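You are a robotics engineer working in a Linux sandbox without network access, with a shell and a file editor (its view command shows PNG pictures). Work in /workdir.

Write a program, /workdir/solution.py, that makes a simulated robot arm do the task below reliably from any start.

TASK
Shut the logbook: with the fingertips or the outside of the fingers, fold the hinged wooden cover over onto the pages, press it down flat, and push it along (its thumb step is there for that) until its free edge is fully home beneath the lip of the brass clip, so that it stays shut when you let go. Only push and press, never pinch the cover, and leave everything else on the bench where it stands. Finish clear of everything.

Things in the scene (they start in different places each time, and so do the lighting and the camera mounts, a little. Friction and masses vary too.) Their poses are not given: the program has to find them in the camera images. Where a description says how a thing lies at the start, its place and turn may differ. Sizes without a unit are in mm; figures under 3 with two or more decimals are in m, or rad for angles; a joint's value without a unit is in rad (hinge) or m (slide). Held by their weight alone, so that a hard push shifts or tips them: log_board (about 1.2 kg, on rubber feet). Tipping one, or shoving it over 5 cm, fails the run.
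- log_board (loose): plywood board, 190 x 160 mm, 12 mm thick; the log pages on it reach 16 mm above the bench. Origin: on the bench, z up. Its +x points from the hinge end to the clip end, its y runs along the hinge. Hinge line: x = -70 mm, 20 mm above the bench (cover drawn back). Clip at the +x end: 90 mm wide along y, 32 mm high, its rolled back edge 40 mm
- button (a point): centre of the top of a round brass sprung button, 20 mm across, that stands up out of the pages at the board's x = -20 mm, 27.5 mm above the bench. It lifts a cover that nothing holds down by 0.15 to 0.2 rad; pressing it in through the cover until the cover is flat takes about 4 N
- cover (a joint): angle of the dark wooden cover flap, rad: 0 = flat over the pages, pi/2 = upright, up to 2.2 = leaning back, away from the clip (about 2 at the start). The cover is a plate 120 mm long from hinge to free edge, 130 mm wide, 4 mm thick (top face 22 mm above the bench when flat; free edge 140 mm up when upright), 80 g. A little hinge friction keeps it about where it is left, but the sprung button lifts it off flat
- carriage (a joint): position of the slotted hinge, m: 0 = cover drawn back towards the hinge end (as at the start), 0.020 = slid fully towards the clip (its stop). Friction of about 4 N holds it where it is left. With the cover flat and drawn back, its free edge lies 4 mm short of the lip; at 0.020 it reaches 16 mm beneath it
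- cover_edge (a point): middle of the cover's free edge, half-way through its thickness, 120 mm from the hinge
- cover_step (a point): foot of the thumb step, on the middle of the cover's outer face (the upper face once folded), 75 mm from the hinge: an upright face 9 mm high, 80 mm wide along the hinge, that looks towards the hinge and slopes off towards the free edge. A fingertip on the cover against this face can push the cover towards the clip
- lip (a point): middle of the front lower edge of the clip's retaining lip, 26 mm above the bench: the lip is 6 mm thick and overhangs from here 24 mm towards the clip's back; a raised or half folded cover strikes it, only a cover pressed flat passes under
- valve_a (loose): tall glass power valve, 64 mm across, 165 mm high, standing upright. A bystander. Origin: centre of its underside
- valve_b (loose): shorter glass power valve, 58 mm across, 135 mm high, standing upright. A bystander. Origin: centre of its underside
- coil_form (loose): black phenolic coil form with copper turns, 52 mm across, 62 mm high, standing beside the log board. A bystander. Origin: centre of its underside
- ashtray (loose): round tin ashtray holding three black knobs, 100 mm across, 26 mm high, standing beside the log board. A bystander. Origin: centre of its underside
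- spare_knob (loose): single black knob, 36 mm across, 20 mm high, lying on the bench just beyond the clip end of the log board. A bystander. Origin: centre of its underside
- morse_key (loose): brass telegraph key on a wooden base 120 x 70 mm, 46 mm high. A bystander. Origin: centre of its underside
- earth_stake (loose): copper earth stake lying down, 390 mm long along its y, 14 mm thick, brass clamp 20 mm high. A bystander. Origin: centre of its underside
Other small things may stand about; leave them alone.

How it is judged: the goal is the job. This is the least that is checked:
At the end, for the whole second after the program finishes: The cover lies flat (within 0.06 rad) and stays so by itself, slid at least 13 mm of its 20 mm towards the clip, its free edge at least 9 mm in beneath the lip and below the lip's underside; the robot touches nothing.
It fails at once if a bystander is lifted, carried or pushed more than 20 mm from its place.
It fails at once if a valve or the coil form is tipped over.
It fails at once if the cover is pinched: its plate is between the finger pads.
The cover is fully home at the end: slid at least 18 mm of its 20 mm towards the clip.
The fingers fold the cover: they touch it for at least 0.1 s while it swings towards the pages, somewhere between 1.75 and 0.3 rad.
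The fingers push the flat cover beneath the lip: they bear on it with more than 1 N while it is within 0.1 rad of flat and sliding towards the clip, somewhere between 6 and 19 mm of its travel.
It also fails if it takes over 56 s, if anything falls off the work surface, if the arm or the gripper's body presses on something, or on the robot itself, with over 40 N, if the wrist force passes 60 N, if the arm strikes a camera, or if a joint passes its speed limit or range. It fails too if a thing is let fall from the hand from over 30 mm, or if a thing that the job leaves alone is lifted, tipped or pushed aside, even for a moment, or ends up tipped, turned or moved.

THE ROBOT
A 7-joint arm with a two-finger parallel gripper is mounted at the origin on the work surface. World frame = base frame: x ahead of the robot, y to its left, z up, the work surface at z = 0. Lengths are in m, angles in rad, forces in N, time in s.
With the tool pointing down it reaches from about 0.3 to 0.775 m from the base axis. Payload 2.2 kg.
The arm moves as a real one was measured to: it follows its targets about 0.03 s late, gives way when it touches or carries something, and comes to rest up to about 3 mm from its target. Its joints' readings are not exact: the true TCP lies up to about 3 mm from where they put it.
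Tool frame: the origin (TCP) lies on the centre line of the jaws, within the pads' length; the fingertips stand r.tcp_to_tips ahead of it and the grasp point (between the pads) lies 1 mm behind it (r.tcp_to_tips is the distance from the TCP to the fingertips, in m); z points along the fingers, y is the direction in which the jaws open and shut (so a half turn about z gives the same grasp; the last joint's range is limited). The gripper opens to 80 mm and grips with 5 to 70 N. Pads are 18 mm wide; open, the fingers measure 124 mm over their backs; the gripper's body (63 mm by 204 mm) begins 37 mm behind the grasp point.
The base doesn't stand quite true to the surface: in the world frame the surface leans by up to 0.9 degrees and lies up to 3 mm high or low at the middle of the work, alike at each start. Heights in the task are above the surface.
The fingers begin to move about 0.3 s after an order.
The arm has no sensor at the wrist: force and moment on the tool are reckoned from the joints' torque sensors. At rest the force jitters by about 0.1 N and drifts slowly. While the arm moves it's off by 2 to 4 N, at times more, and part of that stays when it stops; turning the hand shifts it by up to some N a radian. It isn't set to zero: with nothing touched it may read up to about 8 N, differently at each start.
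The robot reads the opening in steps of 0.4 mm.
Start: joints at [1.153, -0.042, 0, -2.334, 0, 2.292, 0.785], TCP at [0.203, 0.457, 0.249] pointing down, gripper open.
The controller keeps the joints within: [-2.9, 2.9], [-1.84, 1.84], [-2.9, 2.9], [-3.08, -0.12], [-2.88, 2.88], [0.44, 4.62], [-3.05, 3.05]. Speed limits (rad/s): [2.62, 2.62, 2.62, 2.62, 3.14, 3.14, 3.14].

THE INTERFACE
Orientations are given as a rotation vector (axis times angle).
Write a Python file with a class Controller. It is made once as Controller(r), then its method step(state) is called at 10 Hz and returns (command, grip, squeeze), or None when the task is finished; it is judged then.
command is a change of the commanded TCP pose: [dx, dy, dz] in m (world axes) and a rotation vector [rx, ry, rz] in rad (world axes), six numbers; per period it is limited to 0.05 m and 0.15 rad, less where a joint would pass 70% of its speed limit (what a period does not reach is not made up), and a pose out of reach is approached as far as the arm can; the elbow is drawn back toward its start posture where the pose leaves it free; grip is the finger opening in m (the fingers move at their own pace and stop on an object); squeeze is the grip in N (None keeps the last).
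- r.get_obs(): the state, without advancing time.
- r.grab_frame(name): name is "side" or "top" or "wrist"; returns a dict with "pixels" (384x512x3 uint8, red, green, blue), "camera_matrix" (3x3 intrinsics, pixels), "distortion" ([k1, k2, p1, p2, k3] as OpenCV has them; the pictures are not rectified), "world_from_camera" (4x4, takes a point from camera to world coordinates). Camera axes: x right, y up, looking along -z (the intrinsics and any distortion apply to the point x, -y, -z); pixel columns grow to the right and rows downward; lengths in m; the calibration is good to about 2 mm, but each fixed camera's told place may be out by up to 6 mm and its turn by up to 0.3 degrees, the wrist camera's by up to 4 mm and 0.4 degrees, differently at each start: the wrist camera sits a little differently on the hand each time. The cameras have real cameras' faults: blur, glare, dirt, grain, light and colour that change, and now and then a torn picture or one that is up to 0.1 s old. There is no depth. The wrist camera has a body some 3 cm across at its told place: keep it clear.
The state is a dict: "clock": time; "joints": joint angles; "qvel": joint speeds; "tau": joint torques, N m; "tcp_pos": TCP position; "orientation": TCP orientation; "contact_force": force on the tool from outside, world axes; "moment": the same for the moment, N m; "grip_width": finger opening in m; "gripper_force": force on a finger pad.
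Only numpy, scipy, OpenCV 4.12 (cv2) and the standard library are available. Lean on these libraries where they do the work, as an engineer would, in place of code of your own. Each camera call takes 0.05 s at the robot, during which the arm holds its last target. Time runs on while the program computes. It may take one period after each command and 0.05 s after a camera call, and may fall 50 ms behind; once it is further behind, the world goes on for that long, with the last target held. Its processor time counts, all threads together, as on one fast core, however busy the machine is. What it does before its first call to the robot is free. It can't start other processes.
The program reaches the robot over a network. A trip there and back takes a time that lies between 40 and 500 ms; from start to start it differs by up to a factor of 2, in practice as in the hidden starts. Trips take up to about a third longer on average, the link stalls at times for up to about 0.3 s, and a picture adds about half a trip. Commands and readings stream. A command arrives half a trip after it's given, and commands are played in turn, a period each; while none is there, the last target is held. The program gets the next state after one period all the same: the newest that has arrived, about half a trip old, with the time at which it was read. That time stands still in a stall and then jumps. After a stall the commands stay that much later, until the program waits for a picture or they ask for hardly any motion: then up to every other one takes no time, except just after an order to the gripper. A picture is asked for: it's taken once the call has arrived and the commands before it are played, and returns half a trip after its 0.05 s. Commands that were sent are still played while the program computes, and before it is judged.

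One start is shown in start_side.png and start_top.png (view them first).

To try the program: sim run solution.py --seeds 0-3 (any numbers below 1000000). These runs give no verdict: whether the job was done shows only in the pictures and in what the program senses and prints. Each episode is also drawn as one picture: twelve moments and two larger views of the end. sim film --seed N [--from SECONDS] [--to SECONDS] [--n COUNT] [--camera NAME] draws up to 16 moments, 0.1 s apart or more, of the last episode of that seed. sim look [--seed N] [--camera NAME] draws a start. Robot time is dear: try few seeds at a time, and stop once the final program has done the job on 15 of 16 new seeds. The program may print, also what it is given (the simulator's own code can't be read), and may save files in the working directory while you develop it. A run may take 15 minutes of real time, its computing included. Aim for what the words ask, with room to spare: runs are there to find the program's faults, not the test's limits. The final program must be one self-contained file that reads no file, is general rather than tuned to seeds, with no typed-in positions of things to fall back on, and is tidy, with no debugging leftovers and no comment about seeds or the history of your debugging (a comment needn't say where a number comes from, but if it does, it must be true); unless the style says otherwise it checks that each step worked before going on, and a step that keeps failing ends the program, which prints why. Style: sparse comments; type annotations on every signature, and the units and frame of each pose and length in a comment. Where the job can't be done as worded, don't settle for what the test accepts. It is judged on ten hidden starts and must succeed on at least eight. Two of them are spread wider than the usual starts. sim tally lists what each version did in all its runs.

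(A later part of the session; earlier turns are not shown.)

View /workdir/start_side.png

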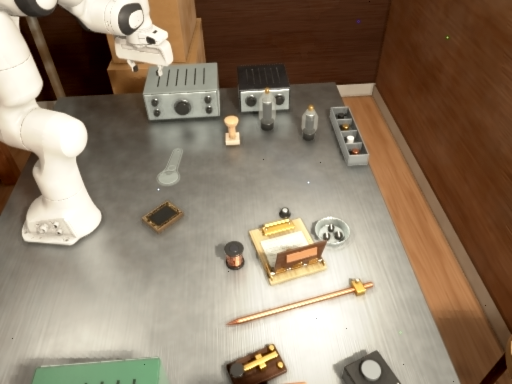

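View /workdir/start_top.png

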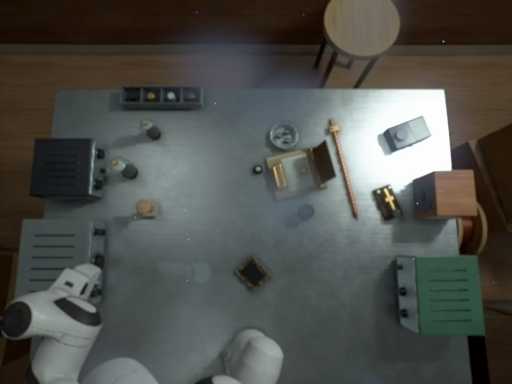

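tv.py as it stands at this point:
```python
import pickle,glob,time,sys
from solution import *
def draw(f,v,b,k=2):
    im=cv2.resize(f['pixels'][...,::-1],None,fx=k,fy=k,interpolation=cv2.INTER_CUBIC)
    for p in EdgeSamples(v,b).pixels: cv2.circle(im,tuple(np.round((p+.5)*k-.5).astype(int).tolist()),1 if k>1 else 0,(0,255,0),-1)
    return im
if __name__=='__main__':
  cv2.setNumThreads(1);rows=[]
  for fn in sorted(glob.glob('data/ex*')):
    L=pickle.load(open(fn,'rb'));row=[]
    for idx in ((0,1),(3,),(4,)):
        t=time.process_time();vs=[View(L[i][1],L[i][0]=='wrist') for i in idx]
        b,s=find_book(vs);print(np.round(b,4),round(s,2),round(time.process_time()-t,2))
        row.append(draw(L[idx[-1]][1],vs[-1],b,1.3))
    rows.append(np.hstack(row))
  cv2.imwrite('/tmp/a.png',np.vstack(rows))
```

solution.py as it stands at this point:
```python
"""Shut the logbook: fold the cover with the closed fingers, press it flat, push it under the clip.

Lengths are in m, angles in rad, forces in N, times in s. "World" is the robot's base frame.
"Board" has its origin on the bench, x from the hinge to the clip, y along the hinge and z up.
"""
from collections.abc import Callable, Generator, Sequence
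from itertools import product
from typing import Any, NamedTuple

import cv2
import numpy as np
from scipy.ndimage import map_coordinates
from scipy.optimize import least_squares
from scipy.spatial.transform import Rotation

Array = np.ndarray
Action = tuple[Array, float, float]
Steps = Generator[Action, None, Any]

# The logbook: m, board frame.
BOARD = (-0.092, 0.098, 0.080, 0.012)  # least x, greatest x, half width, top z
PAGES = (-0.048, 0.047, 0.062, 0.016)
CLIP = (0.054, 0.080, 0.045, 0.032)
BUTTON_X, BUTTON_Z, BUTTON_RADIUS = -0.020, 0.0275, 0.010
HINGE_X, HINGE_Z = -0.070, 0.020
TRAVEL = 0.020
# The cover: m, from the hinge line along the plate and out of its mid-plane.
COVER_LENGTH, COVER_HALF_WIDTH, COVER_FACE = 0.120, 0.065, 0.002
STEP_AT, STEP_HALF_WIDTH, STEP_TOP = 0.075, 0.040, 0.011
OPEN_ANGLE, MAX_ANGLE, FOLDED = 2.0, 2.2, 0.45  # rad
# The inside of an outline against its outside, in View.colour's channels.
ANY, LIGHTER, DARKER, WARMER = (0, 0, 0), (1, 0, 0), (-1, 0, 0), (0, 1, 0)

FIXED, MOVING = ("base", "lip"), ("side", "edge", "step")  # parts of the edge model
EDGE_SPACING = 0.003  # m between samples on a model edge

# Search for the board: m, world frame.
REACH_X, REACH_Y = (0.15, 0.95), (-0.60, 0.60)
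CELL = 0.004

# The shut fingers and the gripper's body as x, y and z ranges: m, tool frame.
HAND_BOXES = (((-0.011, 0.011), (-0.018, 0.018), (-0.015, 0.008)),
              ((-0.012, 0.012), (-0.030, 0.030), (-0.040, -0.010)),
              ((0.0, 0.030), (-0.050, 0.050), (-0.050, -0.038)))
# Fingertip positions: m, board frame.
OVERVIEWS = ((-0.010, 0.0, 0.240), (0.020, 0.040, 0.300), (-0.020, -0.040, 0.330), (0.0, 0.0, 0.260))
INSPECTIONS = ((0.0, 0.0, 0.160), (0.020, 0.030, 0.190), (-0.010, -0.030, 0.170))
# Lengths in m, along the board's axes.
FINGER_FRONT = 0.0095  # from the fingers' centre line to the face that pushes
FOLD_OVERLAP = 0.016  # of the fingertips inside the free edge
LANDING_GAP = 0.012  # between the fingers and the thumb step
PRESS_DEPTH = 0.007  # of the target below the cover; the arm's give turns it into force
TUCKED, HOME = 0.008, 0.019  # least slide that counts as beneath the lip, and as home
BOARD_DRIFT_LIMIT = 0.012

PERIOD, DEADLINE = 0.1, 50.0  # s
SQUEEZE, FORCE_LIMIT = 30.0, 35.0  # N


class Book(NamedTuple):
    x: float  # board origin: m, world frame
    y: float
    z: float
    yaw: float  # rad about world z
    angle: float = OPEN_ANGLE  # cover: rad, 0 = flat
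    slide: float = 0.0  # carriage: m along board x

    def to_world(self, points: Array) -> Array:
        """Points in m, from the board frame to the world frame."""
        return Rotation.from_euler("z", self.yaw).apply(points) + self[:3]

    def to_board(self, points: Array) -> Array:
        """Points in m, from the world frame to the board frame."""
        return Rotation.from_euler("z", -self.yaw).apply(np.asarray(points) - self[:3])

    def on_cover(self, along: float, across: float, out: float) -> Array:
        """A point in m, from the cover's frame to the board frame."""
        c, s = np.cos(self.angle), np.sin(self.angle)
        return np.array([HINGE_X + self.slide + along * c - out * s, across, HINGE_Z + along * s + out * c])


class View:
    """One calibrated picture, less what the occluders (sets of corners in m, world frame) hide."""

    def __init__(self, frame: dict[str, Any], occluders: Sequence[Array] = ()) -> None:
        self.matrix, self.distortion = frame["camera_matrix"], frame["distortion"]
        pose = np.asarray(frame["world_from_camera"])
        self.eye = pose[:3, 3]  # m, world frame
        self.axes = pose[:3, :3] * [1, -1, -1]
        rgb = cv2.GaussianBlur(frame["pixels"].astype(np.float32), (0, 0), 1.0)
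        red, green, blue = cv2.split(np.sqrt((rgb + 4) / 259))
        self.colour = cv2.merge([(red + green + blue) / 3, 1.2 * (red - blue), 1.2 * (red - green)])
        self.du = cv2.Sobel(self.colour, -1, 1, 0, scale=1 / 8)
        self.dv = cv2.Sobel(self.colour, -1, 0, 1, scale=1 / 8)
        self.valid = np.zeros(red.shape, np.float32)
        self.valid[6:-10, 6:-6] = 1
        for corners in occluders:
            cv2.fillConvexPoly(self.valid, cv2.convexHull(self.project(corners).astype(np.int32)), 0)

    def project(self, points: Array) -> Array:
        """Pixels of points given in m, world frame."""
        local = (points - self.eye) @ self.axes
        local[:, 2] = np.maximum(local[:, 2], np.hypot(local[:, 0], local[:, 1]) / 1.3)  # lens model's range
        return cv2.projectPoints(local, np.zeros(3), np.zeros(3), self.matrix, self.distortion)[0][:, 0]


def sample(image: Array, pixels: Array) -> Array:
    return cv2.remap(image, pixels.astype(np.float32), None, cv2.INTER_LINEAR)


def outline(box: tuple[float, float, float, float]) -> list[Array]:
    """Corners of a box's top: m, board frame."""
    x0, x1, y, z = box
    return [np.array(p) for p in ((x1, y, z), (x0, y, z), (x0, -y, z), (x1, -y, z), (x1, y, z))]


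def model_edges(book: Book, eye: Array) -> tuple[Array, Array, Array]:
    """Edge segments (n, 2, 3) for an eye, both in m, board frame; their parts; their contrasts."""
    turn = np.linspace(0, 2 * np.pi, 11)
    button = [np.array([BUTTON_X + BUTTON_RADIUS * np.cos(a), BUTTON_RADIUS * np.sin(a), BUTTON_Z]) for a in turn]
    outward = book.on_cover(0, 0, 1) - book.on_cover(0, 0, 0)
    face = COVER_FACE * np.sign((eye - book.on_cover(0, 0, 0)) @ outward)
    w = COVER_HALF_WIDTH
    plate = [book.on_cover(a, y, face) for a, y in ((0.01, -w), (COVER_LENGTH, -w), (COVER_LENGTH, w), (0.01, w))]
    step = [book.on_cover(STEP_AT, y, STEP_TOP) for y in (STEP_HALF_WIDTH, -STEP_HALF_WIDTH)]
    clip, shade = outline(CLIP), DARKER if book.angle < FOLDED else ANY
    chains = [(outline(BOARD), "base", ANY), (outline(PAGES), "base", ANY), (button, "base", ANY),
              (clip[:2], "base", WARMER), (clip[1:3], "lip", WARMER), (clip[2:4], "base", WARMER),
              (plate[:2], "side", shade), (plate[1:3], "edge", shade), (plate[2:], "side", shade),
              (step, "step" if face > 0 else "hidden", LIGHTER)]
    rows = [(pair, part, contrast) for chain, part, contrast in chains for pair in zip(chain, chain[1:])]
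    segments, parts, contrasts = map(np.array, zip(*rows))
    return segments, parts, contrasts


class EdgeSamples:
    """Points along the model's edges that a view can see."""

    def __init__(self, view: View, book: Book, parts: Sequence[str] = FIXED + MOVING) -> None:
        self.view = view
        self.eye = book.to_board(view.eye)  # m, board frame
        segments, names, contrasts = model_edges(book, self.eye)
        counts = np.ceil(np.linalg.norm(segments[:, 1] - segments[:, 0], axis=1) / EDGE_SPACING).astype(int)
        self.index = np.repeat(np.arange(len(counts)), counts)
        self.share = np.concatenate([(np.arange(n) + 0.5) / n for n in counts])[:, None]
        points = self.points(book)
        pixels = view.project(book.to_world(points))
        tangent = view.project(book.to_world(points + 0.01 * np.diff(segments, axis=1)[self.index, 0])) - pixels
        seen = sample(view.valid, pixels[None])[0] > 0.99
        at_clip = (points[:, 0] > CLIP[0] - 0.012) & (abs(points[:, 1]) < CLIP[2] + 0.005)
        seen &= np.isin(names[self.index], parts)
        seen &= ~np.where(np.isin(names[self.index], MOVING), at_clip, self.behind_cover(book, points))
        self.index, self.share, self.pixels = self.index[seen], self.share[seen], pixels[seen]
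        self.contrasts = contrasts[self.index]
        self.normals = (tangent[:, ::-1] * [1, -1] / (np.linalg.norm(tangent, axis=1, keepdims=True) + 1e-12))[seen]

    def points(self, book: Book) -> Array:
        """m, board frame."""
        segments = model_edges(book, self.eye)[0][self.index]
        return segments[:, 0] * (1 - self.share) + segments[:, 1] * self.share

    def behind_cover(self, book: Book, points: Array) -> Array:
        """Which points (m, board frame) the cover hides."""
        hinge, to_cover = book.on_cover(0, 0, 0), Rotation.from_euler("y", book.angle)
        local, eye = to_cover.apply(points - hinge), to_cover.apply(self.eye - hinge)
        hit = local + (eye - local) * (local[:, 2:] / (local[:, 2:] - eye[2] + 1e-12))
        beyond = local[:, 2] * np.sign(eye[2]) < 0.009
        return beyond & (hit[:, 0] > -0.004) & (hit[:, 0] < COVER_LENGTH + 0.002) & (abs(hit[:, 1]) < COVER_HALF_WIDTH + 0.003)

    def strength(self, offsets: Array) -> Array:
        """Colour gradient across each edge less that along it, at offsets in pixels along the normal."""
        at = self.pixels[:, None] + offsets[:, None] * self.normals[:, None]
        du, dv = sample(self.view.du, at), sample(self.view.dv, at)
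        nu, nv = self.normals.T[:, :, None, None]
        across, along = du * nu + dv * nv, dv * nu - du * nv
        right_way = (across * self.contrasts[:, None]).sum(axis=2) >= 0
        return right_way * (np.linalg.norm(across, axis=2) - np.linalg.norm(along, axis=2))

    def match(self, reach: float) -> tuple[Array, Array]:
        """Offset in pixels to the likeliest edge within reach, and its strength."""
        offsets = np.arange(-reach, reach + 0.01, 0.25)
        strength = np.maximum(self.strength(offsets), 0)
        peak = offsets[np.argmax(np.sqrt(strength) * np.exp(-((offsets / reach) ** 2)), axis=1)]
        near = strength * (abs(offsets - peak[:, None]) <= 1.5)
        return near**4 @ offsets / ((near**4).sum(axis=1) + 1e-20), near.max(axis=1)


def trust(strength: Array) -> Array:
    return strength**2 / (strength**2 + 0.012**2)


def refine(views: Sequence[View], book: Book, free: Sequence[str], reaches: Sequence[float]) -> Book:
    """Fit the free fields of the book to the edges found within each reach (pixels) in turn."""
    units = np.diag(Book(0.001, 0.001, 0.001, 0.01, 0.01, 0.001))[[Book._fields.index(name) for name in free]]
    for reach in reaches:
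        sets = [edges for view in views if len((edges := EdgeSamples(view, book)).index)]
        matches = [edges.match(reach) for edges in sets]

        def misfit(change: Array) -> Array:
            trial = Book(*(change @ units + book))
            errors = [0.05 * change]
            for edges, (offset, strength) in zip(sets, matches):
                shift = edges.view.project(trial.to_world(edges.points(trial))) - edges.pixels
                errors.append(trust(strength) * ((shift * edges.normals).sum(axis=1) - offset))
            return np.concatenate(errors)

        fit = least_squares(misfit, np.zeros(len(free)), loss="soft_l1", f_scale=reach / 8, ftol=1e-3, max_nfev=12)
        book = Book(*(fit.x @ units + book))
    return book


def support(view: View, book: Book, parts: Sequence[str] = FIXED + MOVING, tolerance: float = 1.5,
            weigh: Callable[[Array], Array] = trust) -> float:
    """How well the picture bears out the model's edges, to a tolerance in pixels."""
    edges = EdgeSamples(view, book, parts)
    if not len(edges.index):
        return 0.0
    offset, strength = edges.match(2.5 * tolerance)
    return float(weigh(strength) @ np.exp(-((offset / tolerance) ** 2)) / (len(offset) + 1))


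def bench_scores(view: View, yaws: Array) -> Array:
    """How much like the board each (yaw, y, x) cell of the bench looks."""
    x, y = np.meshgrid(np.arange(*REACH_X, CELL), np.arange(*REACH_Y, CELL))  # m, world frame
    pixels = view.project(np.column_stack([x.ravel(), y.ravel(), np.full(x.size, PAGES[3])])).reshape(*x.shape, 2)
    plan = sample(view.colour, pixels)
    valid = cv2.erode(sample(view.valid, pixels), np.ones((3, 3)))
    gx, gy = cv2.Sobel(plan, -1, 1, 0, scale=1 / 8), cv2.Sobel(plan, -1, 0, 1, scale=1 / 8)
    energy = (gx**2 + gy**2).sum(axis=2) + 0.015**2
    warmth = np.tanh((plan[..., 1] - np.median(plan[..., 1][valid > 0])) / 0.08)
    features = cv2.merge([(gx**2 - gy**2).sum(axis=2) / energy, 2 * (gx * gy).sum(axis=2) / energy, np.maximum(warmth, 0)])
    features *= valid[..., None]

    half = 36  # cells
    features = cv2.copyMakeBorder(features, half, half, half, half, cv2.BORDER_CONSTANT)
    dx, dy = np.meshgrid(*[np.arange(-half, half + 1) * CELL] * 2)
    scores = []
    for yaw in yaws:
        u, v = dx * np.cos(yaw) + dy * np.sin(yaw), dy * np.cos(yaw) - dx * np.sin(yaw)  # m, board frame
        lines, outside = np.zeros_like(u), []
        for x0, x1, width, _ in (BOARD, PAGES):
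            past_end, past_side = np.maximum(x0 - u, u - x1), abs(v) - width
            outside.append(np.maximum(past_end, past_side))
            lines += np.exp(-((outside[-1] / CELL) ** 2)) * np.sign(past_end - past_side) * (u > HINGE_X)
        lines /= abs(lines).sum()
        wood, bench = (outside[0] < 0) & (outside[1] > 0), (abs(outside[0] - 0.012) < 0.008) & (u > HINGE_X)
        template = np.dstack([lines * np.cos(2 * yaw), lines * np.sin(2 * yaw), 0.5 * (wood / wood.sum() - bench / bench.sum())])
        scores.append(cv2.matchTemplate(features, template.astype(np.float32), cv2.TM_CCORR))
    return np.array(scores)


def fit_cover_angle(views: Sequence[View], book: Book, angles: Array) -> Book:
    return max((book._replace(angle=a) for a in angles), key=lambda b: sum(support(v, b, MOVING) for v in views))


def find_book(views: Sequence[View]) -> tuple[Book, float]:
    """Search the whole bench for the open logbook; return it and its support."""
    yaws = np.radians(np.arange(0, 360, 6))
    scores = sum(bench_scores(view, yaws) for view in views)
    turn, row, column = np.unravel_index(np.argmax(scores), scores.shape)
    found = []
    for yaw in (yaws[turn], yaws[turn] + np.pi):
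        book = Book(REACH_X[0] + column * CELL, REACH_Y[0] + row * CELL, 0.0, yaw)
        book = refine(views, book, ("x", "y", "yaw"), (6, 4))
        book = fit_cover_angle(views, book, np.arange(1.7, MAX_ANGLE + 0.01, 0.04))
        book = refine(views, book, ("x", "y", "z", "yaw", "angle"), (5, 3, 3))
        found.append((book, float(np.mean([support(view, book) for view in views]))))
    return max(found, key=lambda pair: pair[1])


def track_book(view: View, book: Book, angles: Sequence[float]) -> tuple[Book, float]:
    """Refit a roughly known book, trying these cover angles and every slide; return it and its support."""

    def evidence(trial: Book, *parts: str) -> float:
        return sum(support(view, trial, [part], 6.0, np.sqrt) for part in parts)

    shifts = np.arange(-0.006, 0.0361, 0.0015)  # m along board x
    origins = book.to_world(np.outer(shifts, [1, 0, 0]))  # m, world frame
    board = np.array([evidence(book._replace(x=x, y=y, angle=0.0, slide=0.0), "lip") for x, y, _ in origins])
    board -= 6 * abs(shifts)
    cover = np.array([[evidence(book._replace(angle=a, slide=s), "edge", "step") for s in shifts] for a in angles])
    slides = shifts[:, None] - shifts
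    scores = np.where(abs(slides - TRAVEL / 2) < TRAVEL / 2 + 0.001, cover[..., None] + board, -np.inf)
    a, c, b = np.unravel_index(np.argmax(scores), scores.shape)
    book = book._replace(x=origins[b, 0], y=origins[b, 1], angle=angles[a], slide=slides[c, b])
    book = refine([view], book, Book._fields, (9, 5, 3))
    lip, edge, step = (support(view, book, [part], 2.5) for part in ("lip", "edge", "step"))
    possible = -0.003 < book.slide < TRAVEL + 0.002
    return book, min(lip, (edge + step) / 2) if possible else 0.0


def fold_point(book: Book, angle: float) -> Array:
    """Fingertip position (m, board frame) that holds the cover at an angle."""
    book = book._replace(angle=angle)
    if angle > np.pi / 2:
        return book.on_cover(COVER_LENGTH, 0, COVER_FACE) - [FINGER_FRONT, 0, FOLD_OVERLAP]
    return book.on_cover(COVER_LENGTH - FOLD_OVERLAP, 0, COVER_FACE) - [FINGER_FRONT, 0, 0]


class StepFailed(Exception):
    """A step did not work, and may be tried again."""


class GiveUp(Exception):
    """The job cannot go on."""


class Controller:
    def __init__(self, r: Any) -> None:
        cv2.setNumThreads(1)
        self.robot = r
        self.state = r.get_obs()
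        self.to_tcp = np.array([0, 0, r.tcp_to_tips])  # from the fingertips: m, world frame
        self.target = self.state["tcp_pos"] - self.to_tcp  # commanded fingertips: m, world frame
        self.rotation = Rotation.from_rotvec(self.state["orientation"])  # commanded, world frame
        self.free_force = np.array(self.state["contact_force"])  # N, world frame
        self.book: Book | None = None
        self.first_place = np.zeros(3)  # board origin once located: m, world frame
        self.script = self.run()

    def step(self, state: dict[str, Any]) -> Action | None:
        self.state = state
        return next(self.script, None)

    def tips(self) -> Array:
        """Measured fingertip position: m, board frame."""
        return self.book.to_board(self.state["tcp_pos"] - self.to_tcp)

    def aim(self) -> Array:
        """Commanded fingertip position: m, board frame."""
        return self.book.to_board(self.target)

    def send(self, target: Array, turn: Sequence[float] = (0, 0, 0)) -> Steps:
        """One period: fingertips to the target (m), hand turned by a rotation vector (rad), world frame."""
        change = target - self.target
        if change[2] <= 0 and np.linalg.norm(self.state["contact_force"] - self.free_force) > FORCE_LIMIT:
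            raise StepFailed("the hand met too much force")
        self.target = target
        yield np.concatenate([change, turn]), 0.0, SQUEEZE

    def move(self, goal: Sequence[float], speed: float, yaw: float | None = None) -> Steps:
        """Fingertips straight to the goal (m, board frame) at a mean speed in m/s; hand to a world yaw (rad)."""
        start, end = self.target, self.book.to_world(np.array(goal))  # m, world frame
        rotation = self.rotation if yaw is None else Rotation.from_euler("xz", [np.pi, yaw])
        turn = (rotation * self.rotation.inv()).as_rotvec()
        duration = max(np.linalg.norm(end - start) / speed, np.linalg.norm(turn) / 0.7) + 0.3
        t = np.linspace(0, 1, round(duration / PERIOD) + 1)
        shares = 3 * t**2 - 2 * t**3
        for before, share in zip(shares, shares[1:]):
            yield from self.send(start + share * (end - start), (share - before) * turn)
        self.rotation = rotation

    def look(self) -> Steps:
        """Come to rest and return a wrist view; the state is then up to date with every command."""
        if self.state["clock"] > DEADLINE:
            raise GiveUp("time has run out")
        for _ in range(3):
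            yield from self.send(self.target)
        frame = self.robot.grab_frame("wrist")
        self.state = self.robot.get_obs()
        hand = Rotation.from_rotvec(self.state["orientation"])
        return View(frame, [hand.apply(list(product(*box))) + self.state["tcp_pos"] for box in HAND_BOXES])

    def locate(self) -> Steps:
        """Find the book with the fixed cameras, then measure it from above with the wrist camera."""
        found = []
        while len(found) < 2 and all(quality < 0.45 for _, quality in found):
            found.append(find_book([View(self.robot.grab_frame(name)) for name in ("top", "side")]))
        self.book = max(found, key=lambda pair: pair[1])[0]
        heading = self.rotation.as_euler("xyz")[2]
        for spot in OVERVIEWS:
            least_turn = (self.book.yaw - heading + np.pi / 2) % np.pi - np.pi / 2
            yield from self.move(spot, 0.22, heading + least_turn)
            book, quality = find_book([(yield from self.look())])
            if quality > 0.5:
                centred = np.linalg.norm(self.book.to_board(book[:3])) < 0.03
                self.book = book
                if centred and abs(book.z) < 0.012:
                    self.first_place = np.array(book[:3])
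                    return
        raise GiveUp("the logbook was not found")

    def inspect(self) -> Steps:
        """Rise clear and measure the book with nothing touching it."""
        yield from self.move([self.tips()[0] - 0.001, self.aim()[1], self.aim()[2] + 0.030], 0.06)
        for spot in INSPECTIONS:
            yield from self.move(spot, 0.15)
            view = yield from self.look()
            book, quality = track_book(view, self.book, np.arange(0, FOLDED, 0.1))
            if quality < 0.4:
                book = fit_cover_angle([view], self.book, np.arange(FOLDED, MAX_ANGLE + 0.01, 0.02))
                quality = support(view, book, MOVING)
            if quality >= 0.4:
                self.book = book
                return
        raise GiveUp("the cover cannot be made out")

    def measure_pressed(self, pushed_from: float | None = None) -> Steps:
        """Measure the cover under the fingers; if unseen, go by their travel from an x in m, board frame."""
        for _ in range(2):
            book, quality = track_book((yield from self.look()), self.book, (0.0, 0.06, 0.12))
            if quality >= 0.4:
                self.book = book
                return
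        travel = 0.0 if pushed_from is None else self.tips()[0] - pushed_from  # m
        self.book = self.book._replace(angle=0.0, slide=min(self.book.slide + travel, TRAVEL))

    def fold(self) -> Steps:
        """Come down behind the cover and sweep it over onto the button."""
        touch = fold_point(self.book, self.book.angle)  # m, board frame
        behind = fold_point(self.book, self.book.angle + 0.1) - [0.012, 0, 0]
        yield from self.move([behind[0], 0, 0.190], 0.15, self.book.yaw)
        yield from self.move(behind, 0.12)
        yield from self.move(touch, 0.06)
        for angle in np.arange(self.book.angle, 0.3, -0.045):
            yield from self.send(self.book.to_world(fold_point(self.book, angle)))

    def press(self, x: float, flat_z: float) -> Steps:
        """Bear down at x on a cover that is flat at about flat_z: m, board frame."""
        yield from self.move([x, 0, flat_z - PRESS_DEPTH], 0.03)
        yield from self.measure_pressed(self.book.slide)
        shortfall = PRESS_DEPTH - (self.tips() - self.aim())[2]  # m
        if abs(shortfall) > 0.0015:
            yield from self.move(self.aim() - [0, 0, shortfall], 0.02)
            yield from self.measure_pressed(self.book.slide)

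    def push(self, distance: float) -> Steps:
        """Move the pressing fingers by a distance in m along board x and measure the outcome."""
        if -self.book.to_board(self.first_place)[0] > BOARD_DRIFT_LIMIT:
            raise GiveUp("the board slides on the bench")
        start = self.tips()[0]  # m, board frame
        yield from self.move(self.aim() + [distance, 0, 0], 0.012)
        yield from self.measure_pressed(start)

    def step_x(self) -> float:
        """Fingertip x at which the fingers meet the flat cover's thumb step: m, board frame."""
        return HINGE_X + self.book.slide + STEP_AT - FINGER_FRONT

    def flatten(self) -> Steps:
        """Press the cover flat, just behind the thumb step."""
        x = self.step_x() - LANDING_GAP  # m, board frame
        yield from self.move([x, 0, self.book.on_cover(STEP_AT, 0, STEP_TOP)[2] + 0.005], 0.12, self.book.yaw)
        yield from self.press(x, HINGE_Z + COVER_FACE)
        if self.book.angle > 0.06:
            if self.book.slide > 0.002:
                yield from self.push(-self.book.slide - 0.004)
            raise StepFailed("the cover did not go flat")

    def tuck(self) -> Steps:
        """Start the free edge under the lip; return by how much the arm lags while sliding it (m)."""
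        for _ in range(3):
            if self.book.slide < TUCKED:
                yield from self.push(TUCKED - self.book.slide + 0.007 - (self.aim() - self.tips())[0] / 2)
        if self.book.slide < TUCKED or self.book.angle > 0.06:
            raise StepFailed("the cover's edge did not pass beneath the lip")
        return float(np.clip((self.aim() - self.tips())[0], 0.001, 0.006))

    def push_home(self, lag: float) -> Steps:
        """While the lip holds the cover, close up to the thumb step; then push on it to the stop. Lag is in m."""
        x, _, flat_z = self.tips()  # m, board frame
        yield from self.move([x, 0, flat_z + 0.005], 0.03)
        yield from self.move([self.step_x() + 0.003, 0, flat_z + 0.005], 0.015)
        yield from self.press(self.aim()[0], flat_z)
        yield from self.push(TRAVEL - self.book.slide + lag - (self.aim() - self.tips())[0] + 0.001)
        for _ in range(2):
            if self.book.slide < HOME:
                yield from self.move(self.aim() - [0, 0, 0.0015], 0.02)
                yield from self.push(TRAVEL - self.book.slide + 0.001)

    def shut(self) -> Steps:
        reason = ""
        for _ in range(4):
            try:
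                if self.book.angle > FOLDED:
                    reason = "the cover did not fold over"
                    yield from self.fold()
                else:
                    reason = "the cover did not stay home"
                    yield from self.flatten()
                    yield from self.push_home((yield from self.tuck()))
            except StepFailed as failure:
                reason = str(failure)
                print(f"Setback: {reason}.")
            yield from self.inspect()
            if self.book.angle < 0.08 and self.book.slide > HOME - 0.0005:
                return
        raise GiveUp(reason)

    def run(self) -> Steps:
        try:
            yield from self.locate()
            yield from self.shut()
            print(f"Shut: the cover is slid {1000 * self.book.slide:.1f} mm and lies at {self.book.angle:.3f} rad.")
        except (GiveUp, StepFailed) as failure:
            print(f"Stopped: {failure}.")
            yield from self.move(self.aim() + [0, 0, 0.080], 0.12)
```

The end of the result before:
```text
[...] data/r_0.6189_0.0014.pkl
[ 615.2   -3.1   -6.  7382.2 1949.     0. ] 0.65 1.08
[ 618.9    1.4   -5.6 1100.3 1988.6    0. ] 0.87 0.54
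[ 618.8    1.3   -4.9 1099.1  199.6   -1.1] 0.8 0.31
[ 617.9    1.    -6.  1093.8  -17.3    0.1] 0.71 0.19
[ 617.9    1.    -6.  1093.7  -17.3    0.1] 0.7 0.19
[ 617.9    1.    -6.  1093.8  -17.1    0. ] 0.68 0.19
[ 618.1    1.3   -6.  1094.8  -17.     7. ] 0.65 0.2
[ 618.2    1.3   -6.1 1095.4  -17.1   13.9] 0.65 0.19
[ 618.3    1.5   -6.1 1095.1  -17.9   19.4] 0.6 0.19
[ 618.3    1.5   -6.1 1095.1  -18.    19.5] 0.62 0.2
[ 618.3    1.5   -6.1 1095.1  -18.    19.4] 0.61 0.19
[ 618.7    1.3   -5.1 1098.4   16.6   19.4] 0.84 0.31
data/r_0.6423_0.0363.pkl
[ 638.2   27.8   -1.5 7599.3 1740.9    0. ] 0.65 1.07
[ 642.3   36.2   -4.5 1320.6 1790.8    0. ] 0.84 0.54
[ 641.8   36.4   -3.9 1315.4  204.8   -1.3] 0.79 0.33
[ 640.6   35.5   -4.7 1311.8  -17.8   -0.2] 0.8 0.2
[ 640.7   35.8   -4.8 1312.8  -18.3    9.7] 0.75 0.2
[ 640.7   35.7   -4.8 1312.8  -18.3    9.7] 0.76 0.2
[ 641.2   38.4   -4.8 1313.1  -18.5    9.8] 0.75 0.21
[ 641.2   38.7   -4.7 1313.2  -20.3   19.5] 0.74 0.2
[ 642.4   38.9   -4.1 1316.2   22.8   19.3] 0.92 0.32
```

```bash
cd /workdir; python3 - <<'E'
s=open('solution.py').read()
def rep(a,b):
    global s
    assert a in s,a
    s=s.replace(a,b)
rep('''        beyond = local[:, 2] * np.sign(eye[2]) < 0.009
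        return beyond & (hit[:, 0] > -0.004) & (hit[:, 0] < COVER_LENGTH + 0.002) & (abs(hit[:, 1]) < COVER_HALF_WIDTH + 0.003)
''','''        margin = np.where(points[:, 0] < CLIP[0] - 0.001, 0.012, 0.0)  # the button sinks under the cover
        beyond = local[:, 2] * np.sign(eye[2]) < margin
        on_plate = abs(hit[:, :2] - [COVER_LENGTH / 2, 0]) < np.array([COVER_LENGTH / 2, COVER_HALF_WIDTH]) + 0.002
        return beyond & on_plate.all(axis=1)
''')
rep('''    clip, shade = outline(CLIP), DARKER if book.angle < FOLDED else ANY
    chains = [(outline(BOARD), "base", ANY), (outline''','''    board, clip, shade = outline(BOARD), outline(CLIP), DARKER if book.angle < FOLDED else ANY
    chains = [(board[:4], "base", ANY), (board[3:], "end", ANY), (outline''')
rep('("base", "lip")','("base", "end", "lip")')
rep('slide=0.0), "lip")','slide=0.0), "lip", "end")')
rep('''lip, edge, step = (support(view, book, [part], 2.5) for part in ("lip", "edge", "step"))''','''lip, end, edge, step = (support(view, book, [part], 2.5) for part in ("lip", "end", "edge", "step"))''')
rep("min(lip, (edge","min(max(lip, end), (edge")
rep('''        self.book = self.book._replace(angle=0.0, slide=min(self.book.slide + travel, TRAVEL))''','''        self.book = self.book._replace(slide=np.clip(self.book.slide + travel, 0, TRAVEL))
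        if self.book.slide < CLIP[0] - HINGE_X - COVER_LENGTH:
            self.book = self.book._replace(angle=0.0)''')
rep('''        if self.book.angle > 0.06:
            if self.book.slide > 0.002:
                yield from self.push(-self.book.slide - 0.004)
''','''        if self.book.angle > 0.06 and self.book.slide > 0.002:  # lying on top of the lip: draw it back
            yield from self.push(-self.book.slide - 0.003)
            yield from self.press(self.aim()[0], HINGE_Z + COVER_FACE)
        if self.book.angle > 0.06:
''')
open('solution.py','w').write(s)
E
cat > fault_tail.py <<'E'
_D=Controller
class Controller(_D):
    def fold(s):
        yield from super().fold()
        yield from s.move([0,0,.08],.1); yield from s.move([-.02,0,.06],.1); yield from s.move([-.016,0,.039],.05); yield from s.move([.005,0,.040],.03); yield from s.move([.0,0,.045],.03)
E
cat solution.py dbg_tail.py fault_tail.py > fault.py; sim run fault.py --seeds 7
for s in $(seq 100 139); do sim look --seed $s --camera top; sim look --seed $s --camera side; done > looks.txt
cat > coarse.py <<'E'
from tv import *
L=pickle.load(open(glob.glob('data/r_0.5740*')[0],'rb'))
fs=[l.split()[1] for l in open('looks.txt')]+['start_top.png','start_side.png']
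for t,sd in zip(fs[::2],fs[1::2]):
    o=[find_book([View(dict(L[i][1],pixels=cv2.imread(p)[...,::-1]))]) for i,p in enumerate((t,sd))]
    print(t[-12:],*[f'{b.x:.2f} {b.y:.2f} {np.degrees(b.yaw)%360:.0f} a{b.angle:.2f} q{q:.2f} |' for b,q in o])
E
OMP_NUM_THREADS=1 python3 coarse.py
```

```text
seed 7: ran (33.42 s, 3.82 s of it while the program computed)
  peaks (forces smoothed over 0.04 s; joint_speed as a share of its limit): {'wrist_N': 17.01, 'joint_speed': 0.21}
  printed:
    0.0 find [ 495.9  183.3    4.1 7523.7 1865.7    0. ] q0.64
    4.1 find [ 496.4  189.9   -0.4 1257.6 1878.6    0. ] q0.88
    16.9 trk [ 499.1  199.7    0.3 1257.8  209.9   -0.5] q0.81 aim[  0.   0. 160.] tip[  0.8   0.2 160.4] F[ 0.3  0.3 -0.9]
    20.5 trk [ 497.9  199.8   -0.8 1255.3    0.7    0.4] q0.77 aim[-17.  -0.  15.] tip[-15.7   0.6  19.9] F[ 0.4  2.8 10.2]
    21.7 trk [ 497.8  199.8   -1.  1255.5   -0.4    0.4] q0.77 aim[-16.7  -1.2  14. ] tip[-15.4  -0.7  20.7] F[-1.   3.7 14.5]
    24.0 trk [ 498.1  200.    -0.7 1253.7  -10.2   12.4] q0.75 aim[-1.4 -1.3 14.2] tip[-2.7 -1.  20.7] F[-4.9  4.8 14.2]
    27.4 trk [ 498.3  200.2   -0.8 1254.6  -14.2   13.4] q0.64 aim[10.9  0.  13.4] tip[ 9.5 -0.2 19.9] F[-4.9  2.5 14.8]
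    29.0 trk [ 498.4  200.5   -0.9 1257.4  -10.4   19.7] q0.74 aim[18.1  0.  13.4] tip[15.7 -0.2 19.8] F[-7.2  3.1 15.5]
    31.7 trk [ 499.   199.8    0.1 1258.6   16.5   19.6] q0.83 aim[  0.   0. 160.] tip[  0.7   0.4 160.3] F[ 0.2 -0.4 -0.1]
    Shut: the cover is slid 19.6 mm and lies at 0.017 rad.
    data/r_0.4964_0.1899.pkl
seed 7 drawn, picture: /workdir/pics/film_9_7.png
1 run
/look_19.png 0.48 0.14 61 a2.11 q0.66 | 0.47 0.10 64 a2.06 q0.62 |
/look_21.png 0.65 0.03 94 a1.90 q0.69 | 0.66 -0.00 97 a1.84 q0.69 |
/look_23.png 0.57 -0.03 76 a2.01 q0.72 | 0.59 -0.04 77 a1.97 q0.66 |
/look_25.png 0.43 -0.03 114 a2.08 q0.73 | 0.44 -0.03 113 a2.03 q0.62 |
/look_27.png 0.64 -0.06 65 a1.88 q0.68 | 0.66 -0.03 67 a1.94 q0.60 |
/look_29.png 0.50 0.14 91 a1.90 q0.65 | 0.51 0.15 90 a1.82 q0.65 |
/look_31.png 0.49 -0.10 87 a2.10 q0.72 | 0.54 -0.09 87 a2.08 q0.70 |
/look_33.png 0.53 -0.09 105 a1.95 q0.73 | 0.54 -0.07 103 a1.95 q0.68 |
/look_35.png 0.47 -0.06 81 a1.83 q0.68 | 0.48 -0.05 79 a1.81 q0.71 |
/look_37.png 0.61 0.03 81 a1.95 q0.72 | 0.63 0.02 80 a1.96 q0.71 |
/look_39.png 0.55 0.08 89 a1.84 q0.67 | 0.58 0.09 93 a1.73 q0.69 |
/look_41.png 0.46 -0.08 101 a2.04 q0.72 | 0.48 -0.11 101 a1.99 q0.64 |
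/look_43.png 0.59 0.03 60 a1.77 q0.59 | 0.58 0.04 62 a1.76 q0.68 |
/look_45.png 0.62 0.01 97 a1.91 q0.72 | 0.62 -0.00 97 a1.88 q0.69 |
/look_47.png 0.42 -0.01 103 a2.01 q0.63 | 0.44 -0.02 103 a1.92 q0.63 |
/look_49.png 0.48 -0.00 111 a1.80 q0.62 | 0.51 -0.01 111 a1.73 q0.74 |
/look_51.png 0.53 0.06 120 a1.98 q0.63 | 0.57 0.04 118 a1.90 q0.69 |
/look_53.png 0.64 -0.15 81 a1.93 q0.69 | 0.69 -0.13 81 a1.88 q0.71 |
/look_55.png 0.65 0.04 71 a1.95 q0.66 | 0.68 0.04 73 a1.91 q0.69 |
/look_57.png 0.56 0.08 69 a1.99 q0.72 | 0.58 0.05 69 a2.01 q0.71 |
/look_59.png 0.50 -0.20 101 a1.96 q0.67 | 0.51 -0.21 101 a1.87 q0.65 |
/look_61.png 0.63 -0.12 96 a1.97 q0.67 | 0.65 -0.12 95 a1.93 q0.64 |
/look_63.png 0.59 -0.10 72 a2.04 q0.68 | 0.59 -0.13 72 a2.00 q0.67 |
/look_65.png 0.61 -0.17 70 a1.80 q0.52 | 0.66 -0.13 70 a1.78 q0.68 |
/look_67.png 0.65 -0.03 106 a1.96 q0.68 | 0.65 -0.03 106 a1.94 q0.75 |
/look_69.png 0.49 0.11 69 a1.78 q0.47 | 0.50 0.09 70 a1.75 q0.66 |
/look_71.png 0.45 0.12 120 a1.82 q0.69 | 0.45 0.10 120 a1.76 q0.67 |
/look_73.png 0.47 0.02 117 a1.90 q0.62 | 0.52 0.03 115 a1.81 q0.75 |
/look_75.png 0.45 -0.10 85 a1.79 q0.68 | 0.49 -0.10 82 a1.79 q0.71 |
/look_77.png 0.58 0.03 113 a2.05 q0.73 | 0.60 0.00 114 a1.98 q0.64 |
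/look_79.png 0.51 -0.13 83 a2.00 q0.70 | 0.53 -0.11 84 a1.98 q0.69 |
/look_81.png 0.57 -0.00 70 a1.78 q0.67 | 0.56 -0.01 68 a1.72 q0.74 |
/look_83.png 0.55 0.05 115 a2.06 q0.72 | 0.57 0.04 115 a1.98 q0.59 |
/look_85.png 0.49 0.05 97 a1.98 q0.67 | 0.51 0.06 94 a1.95 q0.59 |
/look_87.png 0.55 0.05 108 a1.90 q0.71 | 0.56 0.03 106 a1.86 q0.59 |
/look_89.png 0.44 -0.05 121 a1.87 q0.70 | 0.46 -0.05 123 a1.75 q0.71 |
/look_91.png 0.58 -0.02 83 a2.05 q0.69 | 0.59 0.00 82 a2.04 q0.62 |
/look_93.png 0.43 -0.11 100 a1.94 q0.64 | 0.47 -0.09 99 a1.92 q0.66 |
/look_95.png 0.51 0.08 117 a2.10 q0.72 | 0.53 0.10 116 a2.06 q0.67 |
/look_97.png 0.61 -0.07 63 a2.10 q0.69 | 0.65 -0.10 62 a2.04 q0.68 |
tart_top.png 0.62 -0.17 105 a1.83 q0.59 | 0.62 -0.17 106 a1.78 q0.65 |
```

```bash
cd /workdir; sed -i 's/self.step_x() + 0.003/self.step_x() + 0.0015/' solution.py; cat solution.py dbg_tail.py fault_tail.py > fault.py; sim run fault.py --seeds 2;  cat solution.py dbg_tail.py > dbg.py; for s in 117 125 135; do sim run dbg.py --seeds $s; done
```

```text
seed 2: ran (33.83 s, 3.67 s of it while the program computed)
  peaks (forces smoothed over 0.04 s; joint_speed as a share of its limit): {'wrist_N': 17.24, 'joint_speed': 0.21}
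  printed:
    0.0 find [ 556.    39.    -2.  1106.4 1915.3    0. ] q0.63
    5.0 find [ 551.1   39.4   -1.9 1104.9 2004.5    0. ] q0.88
    18.1 trk [ 552.5   43.6   -1.4 1105.1  221.1    2.1] q0.73 aim[  0.   0. 160.] tip[  0.8   0.2 160.4] F[-0.6 -0.3 -0.6]
    21.8 trk [ 551.1   43.1   -2.1 1102.   -14.8    3.1] q0.74 aim[-14.4  -0.   15. ] tip[-13.    0.8  21.1] F[-0.1  3.5 12.8]
    24.0 trk [ 551.2   43.3   -2.2 1102.   -15.6   12. ] q0.70 aim[-0.7 -1.1 15.7] tip[-2.6 -0.5 21.6] F[-6.2  5.  14.6]
    27.3 trk [ 551.2   43.6   -2.1 1100.8  -19.    12. ] q0.73 aim[ 9.   0.  14.7] tip[ 8.8  0.6 21.2] F[-6.   2.8 15.1]
    29.3 trk [ 551.3   43.8   -2.1 1100.7  -20.    19.5] q0.74 aim[19.4 -0.1 14.6] tip[16.3  0.3 21. ] F[-9.2  2.9 15.7]
    32.1 trk [ 552.5   43.7   -1.6 1104.2   13.2   19.1] q0.90 aim[  0.   0. 160.] tip[  0.8   0.5 160.3] F[ 0.3  0.  -0.4]
    Shut: the cover is slid 19.1 mm and lies at 0.013 rad.
    data/r_0.5511_0.0394.pkl
seed 2 drawn, picture: /workdir/pics/film_10_2.png
1 run
seed 117: ran (32.91 s, 3.79 s of it while the program computed)
  peaks (forces smoothed over 0.04 s; joint_speed as a share of its limit): {'wrist_N': 19.48, 'joint_speed': 0.36}
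  printed:
    0.0 find [ 682.  -130.3   -7.1 1384.8 1905.2    0. ] q0.58
    6.2 find [ 682.3 -126.6   -6.5 1401.4 1979.3    0. ] q0.90
    15.8 trk [ 681.3 -126.8   -6.5 1396.8  235.2    0.3] q0.69 aim[  0.   0. 160.] tip[  0.7  -0.  160. ] F[ 0.1  0.  -0. ]
    19.6 trk [ 680.3 -127.8   -6.6 1396.6  -18.8   -0. ] q0.67 aim[-16.2  -0.   15. ] tip[-14.6   0.5  24.2] F[ 2.5  6.5 18.1]
    20.8 trk [ 680.3 -127.8   -6.5 1396.6  -18.4   -0. ] q0.67 aim[-15.   -0.9  17.3] tip[-13.5  -0.5  24.5] F[ 2.5  6.5 16.3]
    23.2 trk [ 680.5 -127.4   -6.5 1399.1  -18.9   10.4] q0.71 aim[ 0.8 -0.8 17.3] tip[-2.5 -0.5 24.4] F[-4.2  7.4 16. ]
    26.4 trk [ 680.5 -127.3   -6.5 1400.4   56.2   12.3] q0.53 aim[ 7.4  0.  17.4] tip[ 5.3 -0.5 24.4] F[-3.7  2.5 13.1]
    28.4 trk [ 680.5 -126.9   -6.4 1398.6   54.7   20.9] q0.48 aim[17.2 -0.  17.4] tip[14.2 -0.5 24.3] F[-5.5  2.6 12.1]
    31.1 trk [ 681.2 -126.8   -6.4 1397.7   42.7   19.5] q0.68 aim[  0.   0. 160.] tip[  0.8  -0.3 160.3] F[ 0.8 -0.8 -0.5]
    Shut: the cover is slid 19.5 mm and lies at 0.043 rad.
    data/r_0.6823_-0.1266.pkl
seed 117 drawn, picture: /workdir/pics/film_11_117.png
1 run
seed 125: ran (29.65 s, 3.52 s of it while the program computed)
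  peaks (forces smoothed over 0.04 s; joint_speed as a share of its limit): {'wrist_N': 17.31, 'joint_speed': 0.21}
  printed:
    0.0 find [ 512.7  113.3   -7.9 1206.6 1742.1    0. ] q0.53
    4.7 find [ 513.5  116.5   -1.6 1204.7 1822.6    0. ] q0.86
    13.7 trk [ 513.2  116.4   -1.2 1201.9  208.1   -0.7] q0.82 aim[  0.   0. 160.] tip[  0.8   0.5 160.3] F[0.7 0.8 0.1]
    17.4 trk [ 512.5  116.1   -1.3 1196.8  -15.4   -0.3] q0.77 aim[-17.2   0.   15. ] tip[-15.8   0.6  21.1] F[ 0.7  3.9 13.1]
    19.9 trk [ 512.6  116.3   -1.4 1197.3  -16.1   12.1] q0.74 aim[-0.6 -0.6 15.1] tip[-2.4 -0.2 21. ] F[-4.   5.2 14.6]
    23.3 trk [ 512.6  116.4   -1.3 1199.8  -19.7   12.3] q0.74 aim[ 9.1 -0.  14.1] tip[ 8.1  0.1 20.6] F[-5.   3.8 15. ]
    25.2 trk [ 512.7  116.7   -1.4 1198.9  -19.6   19.5] q0.73 aim[18.5 -0.  14. ] tip[15.6 -0.1 20.4] F[-7.4  3.8 15. ]
    27.9 trk [ 513.2  116.3   -1.2 1201.9   16.5   19.4] q0.91 aim[  0.   0. 160.] tip[  0.9   0.3 160.2] F[-0.1  0.1 -0. ]
    Shut: the cover is slid 19.4 mm and lies at 0.017 rad.
    data/r_0.5135_0.1165.pkl
seed 125 drawn, picture: /workdir/pics/film_12_125.png
1 run
seed 135: ran (32.4 s, 3.73 s of it while the program computed)
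  peaks (forces smoothed over 0.04 s; joint_speed as a share of its limit): {'wrist_N': 23.66, 'joint_speed': 0.35}
  printed:
    0.0 find [ 476.5  -30.4    3.9 2100.  1818.     0. ] q0.59
    5.1 find [ 477.3  -24.8   -4.2 2095.9 1858.8    0. ] q0.87
    14.3 trk [ 477.   -25.1   -3.6 2092.7  199.4   -1.3] q0.85 aim[  0.   0. 160.] tip[  0.8  -0.9 160.6] F[-1.6  1.5 -1.9]
    18.0 trk [ 476.3  -25.4   -4.4 2088.2  -19.    -0.4] q0.69 aim[-17.8   0.   15. ] tip[-16.1  -0.   23.4] F[ 5.   6.9 20.3]
    20.5 trk [ 476.1  -25.2   -4.5 2088.4  -19.4    7.4] q0.73 aim[-1.7 -0.8 15.8] tip[-8.1 -1.  24. ] F[-6.   7.9 20.5]
    22.0 trk [ 476.1  -25.2   -4.5 2088.6  -19.8   11.6] q0.71 aim[ 2.5 -0.9 15.9] tip[-3.9 -1.1 24.1] F[-5.7  8.3 21.1]
    25.4 trk [ 475.9  -24.9   -4.1 2087.6  -21.5   11.2] q0.74 aim[ 8.6 -0.  17.1] tip[ 8.3 -0.8 24.2] F[ 1.7  4.3 16.3]
    27.9 trk [ 475.8  -24.7   -4.1 2089.   -23.    19.5] q0.73 aim[23.7  0.  16.7] tip[16.6 -1.  23.6] F[-7.9  5.6 16.7]
    30.6 trk [ 476.4  -24.    -4.  2092.2   16.7   19.2] q0.89 aim[  0.   0. 160.] tip[  0.5  -1.2 159.6] F[-0.1  0.7 -1.1]
    Shut: the cover is slid 19.2 mm and lies at 0.017 rad.
    data/r_0.4773_-0.0248.pkl
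seed 135 drawn, picture: /workdir/pics/film_13_135.png
1 run
```

```bash
cd /workdir; python3 - <<'E'
s=open('solution.py').read()
s=s.replace("OPEN_ANGLE, MAX_ANGLE, FOLDED = 2.0, 2.2, 0.45  # rad","OPEN_ANGLE, MAX_ANGLE, FOLDED = 2.0, 2.2, 0.45  # rad\nBELOW_LIP = 0.08  # rad: half-way between a cover held under the lip and one lying on top of it")
s=s.replace("angle > 0.06","angle > BELOW_LIP").replace("angle < 0.08","angle < BELOW_LIP").replace("(0.0, 0.06, 0.12)","(-0.015, 0.12)")
open('solution.py','w').write(s)
E
cat > fault_tail.py <<'E'
_D=Controller
class Controller(_D):
    def fold(s):
        yield from super().fold()
        yield from s.move([0,0,.08],.1); yield from s.move([-.074,0,.05],.1); yield from s.move([-.074,0,.017],.05); yield from s.move([-.060,0,.017],.02); yield from s.move([-.06,0,.045],.05)
E
cat solution.py dbg_tail.py fault_tail.py > fault.py; sim run fault.py --seeds 2; sim film --seed 135 --from 8 --to 19 --n 12 --camera side
```

```text
seed 2: ran (53.6 s, 5.91 s of it while the program computed)
  peaks (forces smoothed over 0.04 s; joint_speed as a share of its limit): {'wrist_N': 32.93, 'joint_speed': 0.19}
  printed:
    0.0 find [ 556.    39.    -2.  1106.4 1915.3    0. ] q0.63
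    5.0 find [ 551.1   39.4   -1.9 1104.9 2004.5    0. ] q0.88
    19.5 trk [ 550.5   39.3   -1.5 1103.2  217.    10.4] q0.72 aim[  0.   0. 160.] tip[  0.9  -0.1 160.2] F[-0.1  0.4 -0.9]
    23.1 trk [ 552.4   45.7   -2.4 1099.6  112.     3.4] q0.00 aim[-6.1  0.  15. ] tip[-4.8  0.9 28.2] F[-4.5  8.6 30.8]
    23.9 trk [ 552.4   45.7   -2.4 1099.6  112.     3.4] q0.00 aim[-6.1  0.  15. ] tip[-4.8  0.9 28.2] F[-4.6  8.5 30.9]
    25.2 trk [ 552.3   45.2   -2.3 1099.7  112.1    4. ] q0.00 aim[-6.1  0.  21.2] tip[-4.8  0.8 28.5] F[-3.6  6.9 21.2]
    26.0 trk [ 552.    44.6   -2.2 1099.9  111.9    4.6] q0.00 aim[-6.1  0.  21.2] tip[-4.8  0.8 28.5] F[-4.   6.9 21.2]
    28.3 trk [ 555.8   52.1   -2.2 1101.8  119.6    4.8] q0.00 aim[ 9.6 -0.  21.2] tip[ 3.9  0.5 29.1] F[-13.3   6.2  20.4]
    29.0 trk [ 556.    52.4   -2.2 1101.4  120.     4.4] q0.00 aim[ 9.6 -0.  21.2] tip[ 3.9  0.5 29.1] F[-13.2   6.   20.3]
    31.8 trk [ 549.2   39.2   -2.2 1099.5  120.7   19.2] q0.53 aim[ 5.7 -0.  22.1] tip[ 5.2  0.4 29.3] F[-4.5  3.7 15.7]
    33.4 trk [ 549.4   39.4   -2.2 1100.7  120.9   19.1] q0.57 aim[13.3 -1.1 22.7] tip[ 6.3 -0.8 30. ] F[-14.6   5.6  19. ]
    36.0 trk [ 550.4   39.2   -1.6 1103.1  109.5   18.8] q0.82 aim[  0.   0. 160.] tip[  0.8   0.2 160.4] F[ 0.1 -1.5 -1.2]
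    39.6 trk [ 551.2   43.5   -2.5 1099.5  121.4   14.2] q0.00 aim[ 2.3 -0.  15. ] tip[ 1.7  0.5 28.5] F[-6.5  9.1 31.7]
    40.3 trk [ 555.3   51.4   -2.5 1099.8  121.7    5.2] q0.00 aim[ 2.3 -0.  15. ] tip[ 1.7  0.5 28.5] F[-6.6  9.  31.7]
    41.7 trk [ 554.2   49.    -2.3 1099.9  121.4    8. ] q0.00 aim[ 2.3 -0.  21.5] tip[ 1.8  0.4 28.8] F[-5.4  7.3 21.2]
    42.4 trk [ 554.2   49.    -2.3 1099.9  121.6    8. ] q0.00 aim[ 2.3 -0.  21.5] tip[ 1.8  0.4 28.8] F[-5.5  7.4 21.2]
    44.5 trk [ 550.8   38.2   -2.2 1099.6  119.3   25.1] q0.00 aim[15.3 -0.  21.5] tip[ 8.  -1.4 28.9] F[-14.2   2.7  18.3]
    45.3 trk [ 550.8   38.3   -2.2 1099.6  119.9   25.1] q0.00 aim[15.3 -0.  21.5] tip[ 8.1 -1.4 28.9] F[-14.3   2.6  18.3]
    48.1 trk [ 551.    38.5   -2.2 1100.1  117.9   24.3] q0.00 aim[ 5.1  0.  21.9] tip[ 5.4  0.7 28.6] F[-3.6  2.8 15.1]
    48.9 trk [ 551.    38.5   -2.2 1099.6  117.4   24.3] q0.00 aim[ 5.1  0.  21.9] tip[ 5.4  0.7 28.6] F[-3.4  2.7 15.1]
    Stopped: time has run out.
    data/r_0.5511_0.0394.pkl
seed 2 drawn, picture: /workdir/pics/film_14_2.png
1 run
picture: /workdir/pics/part_0_135.png
```

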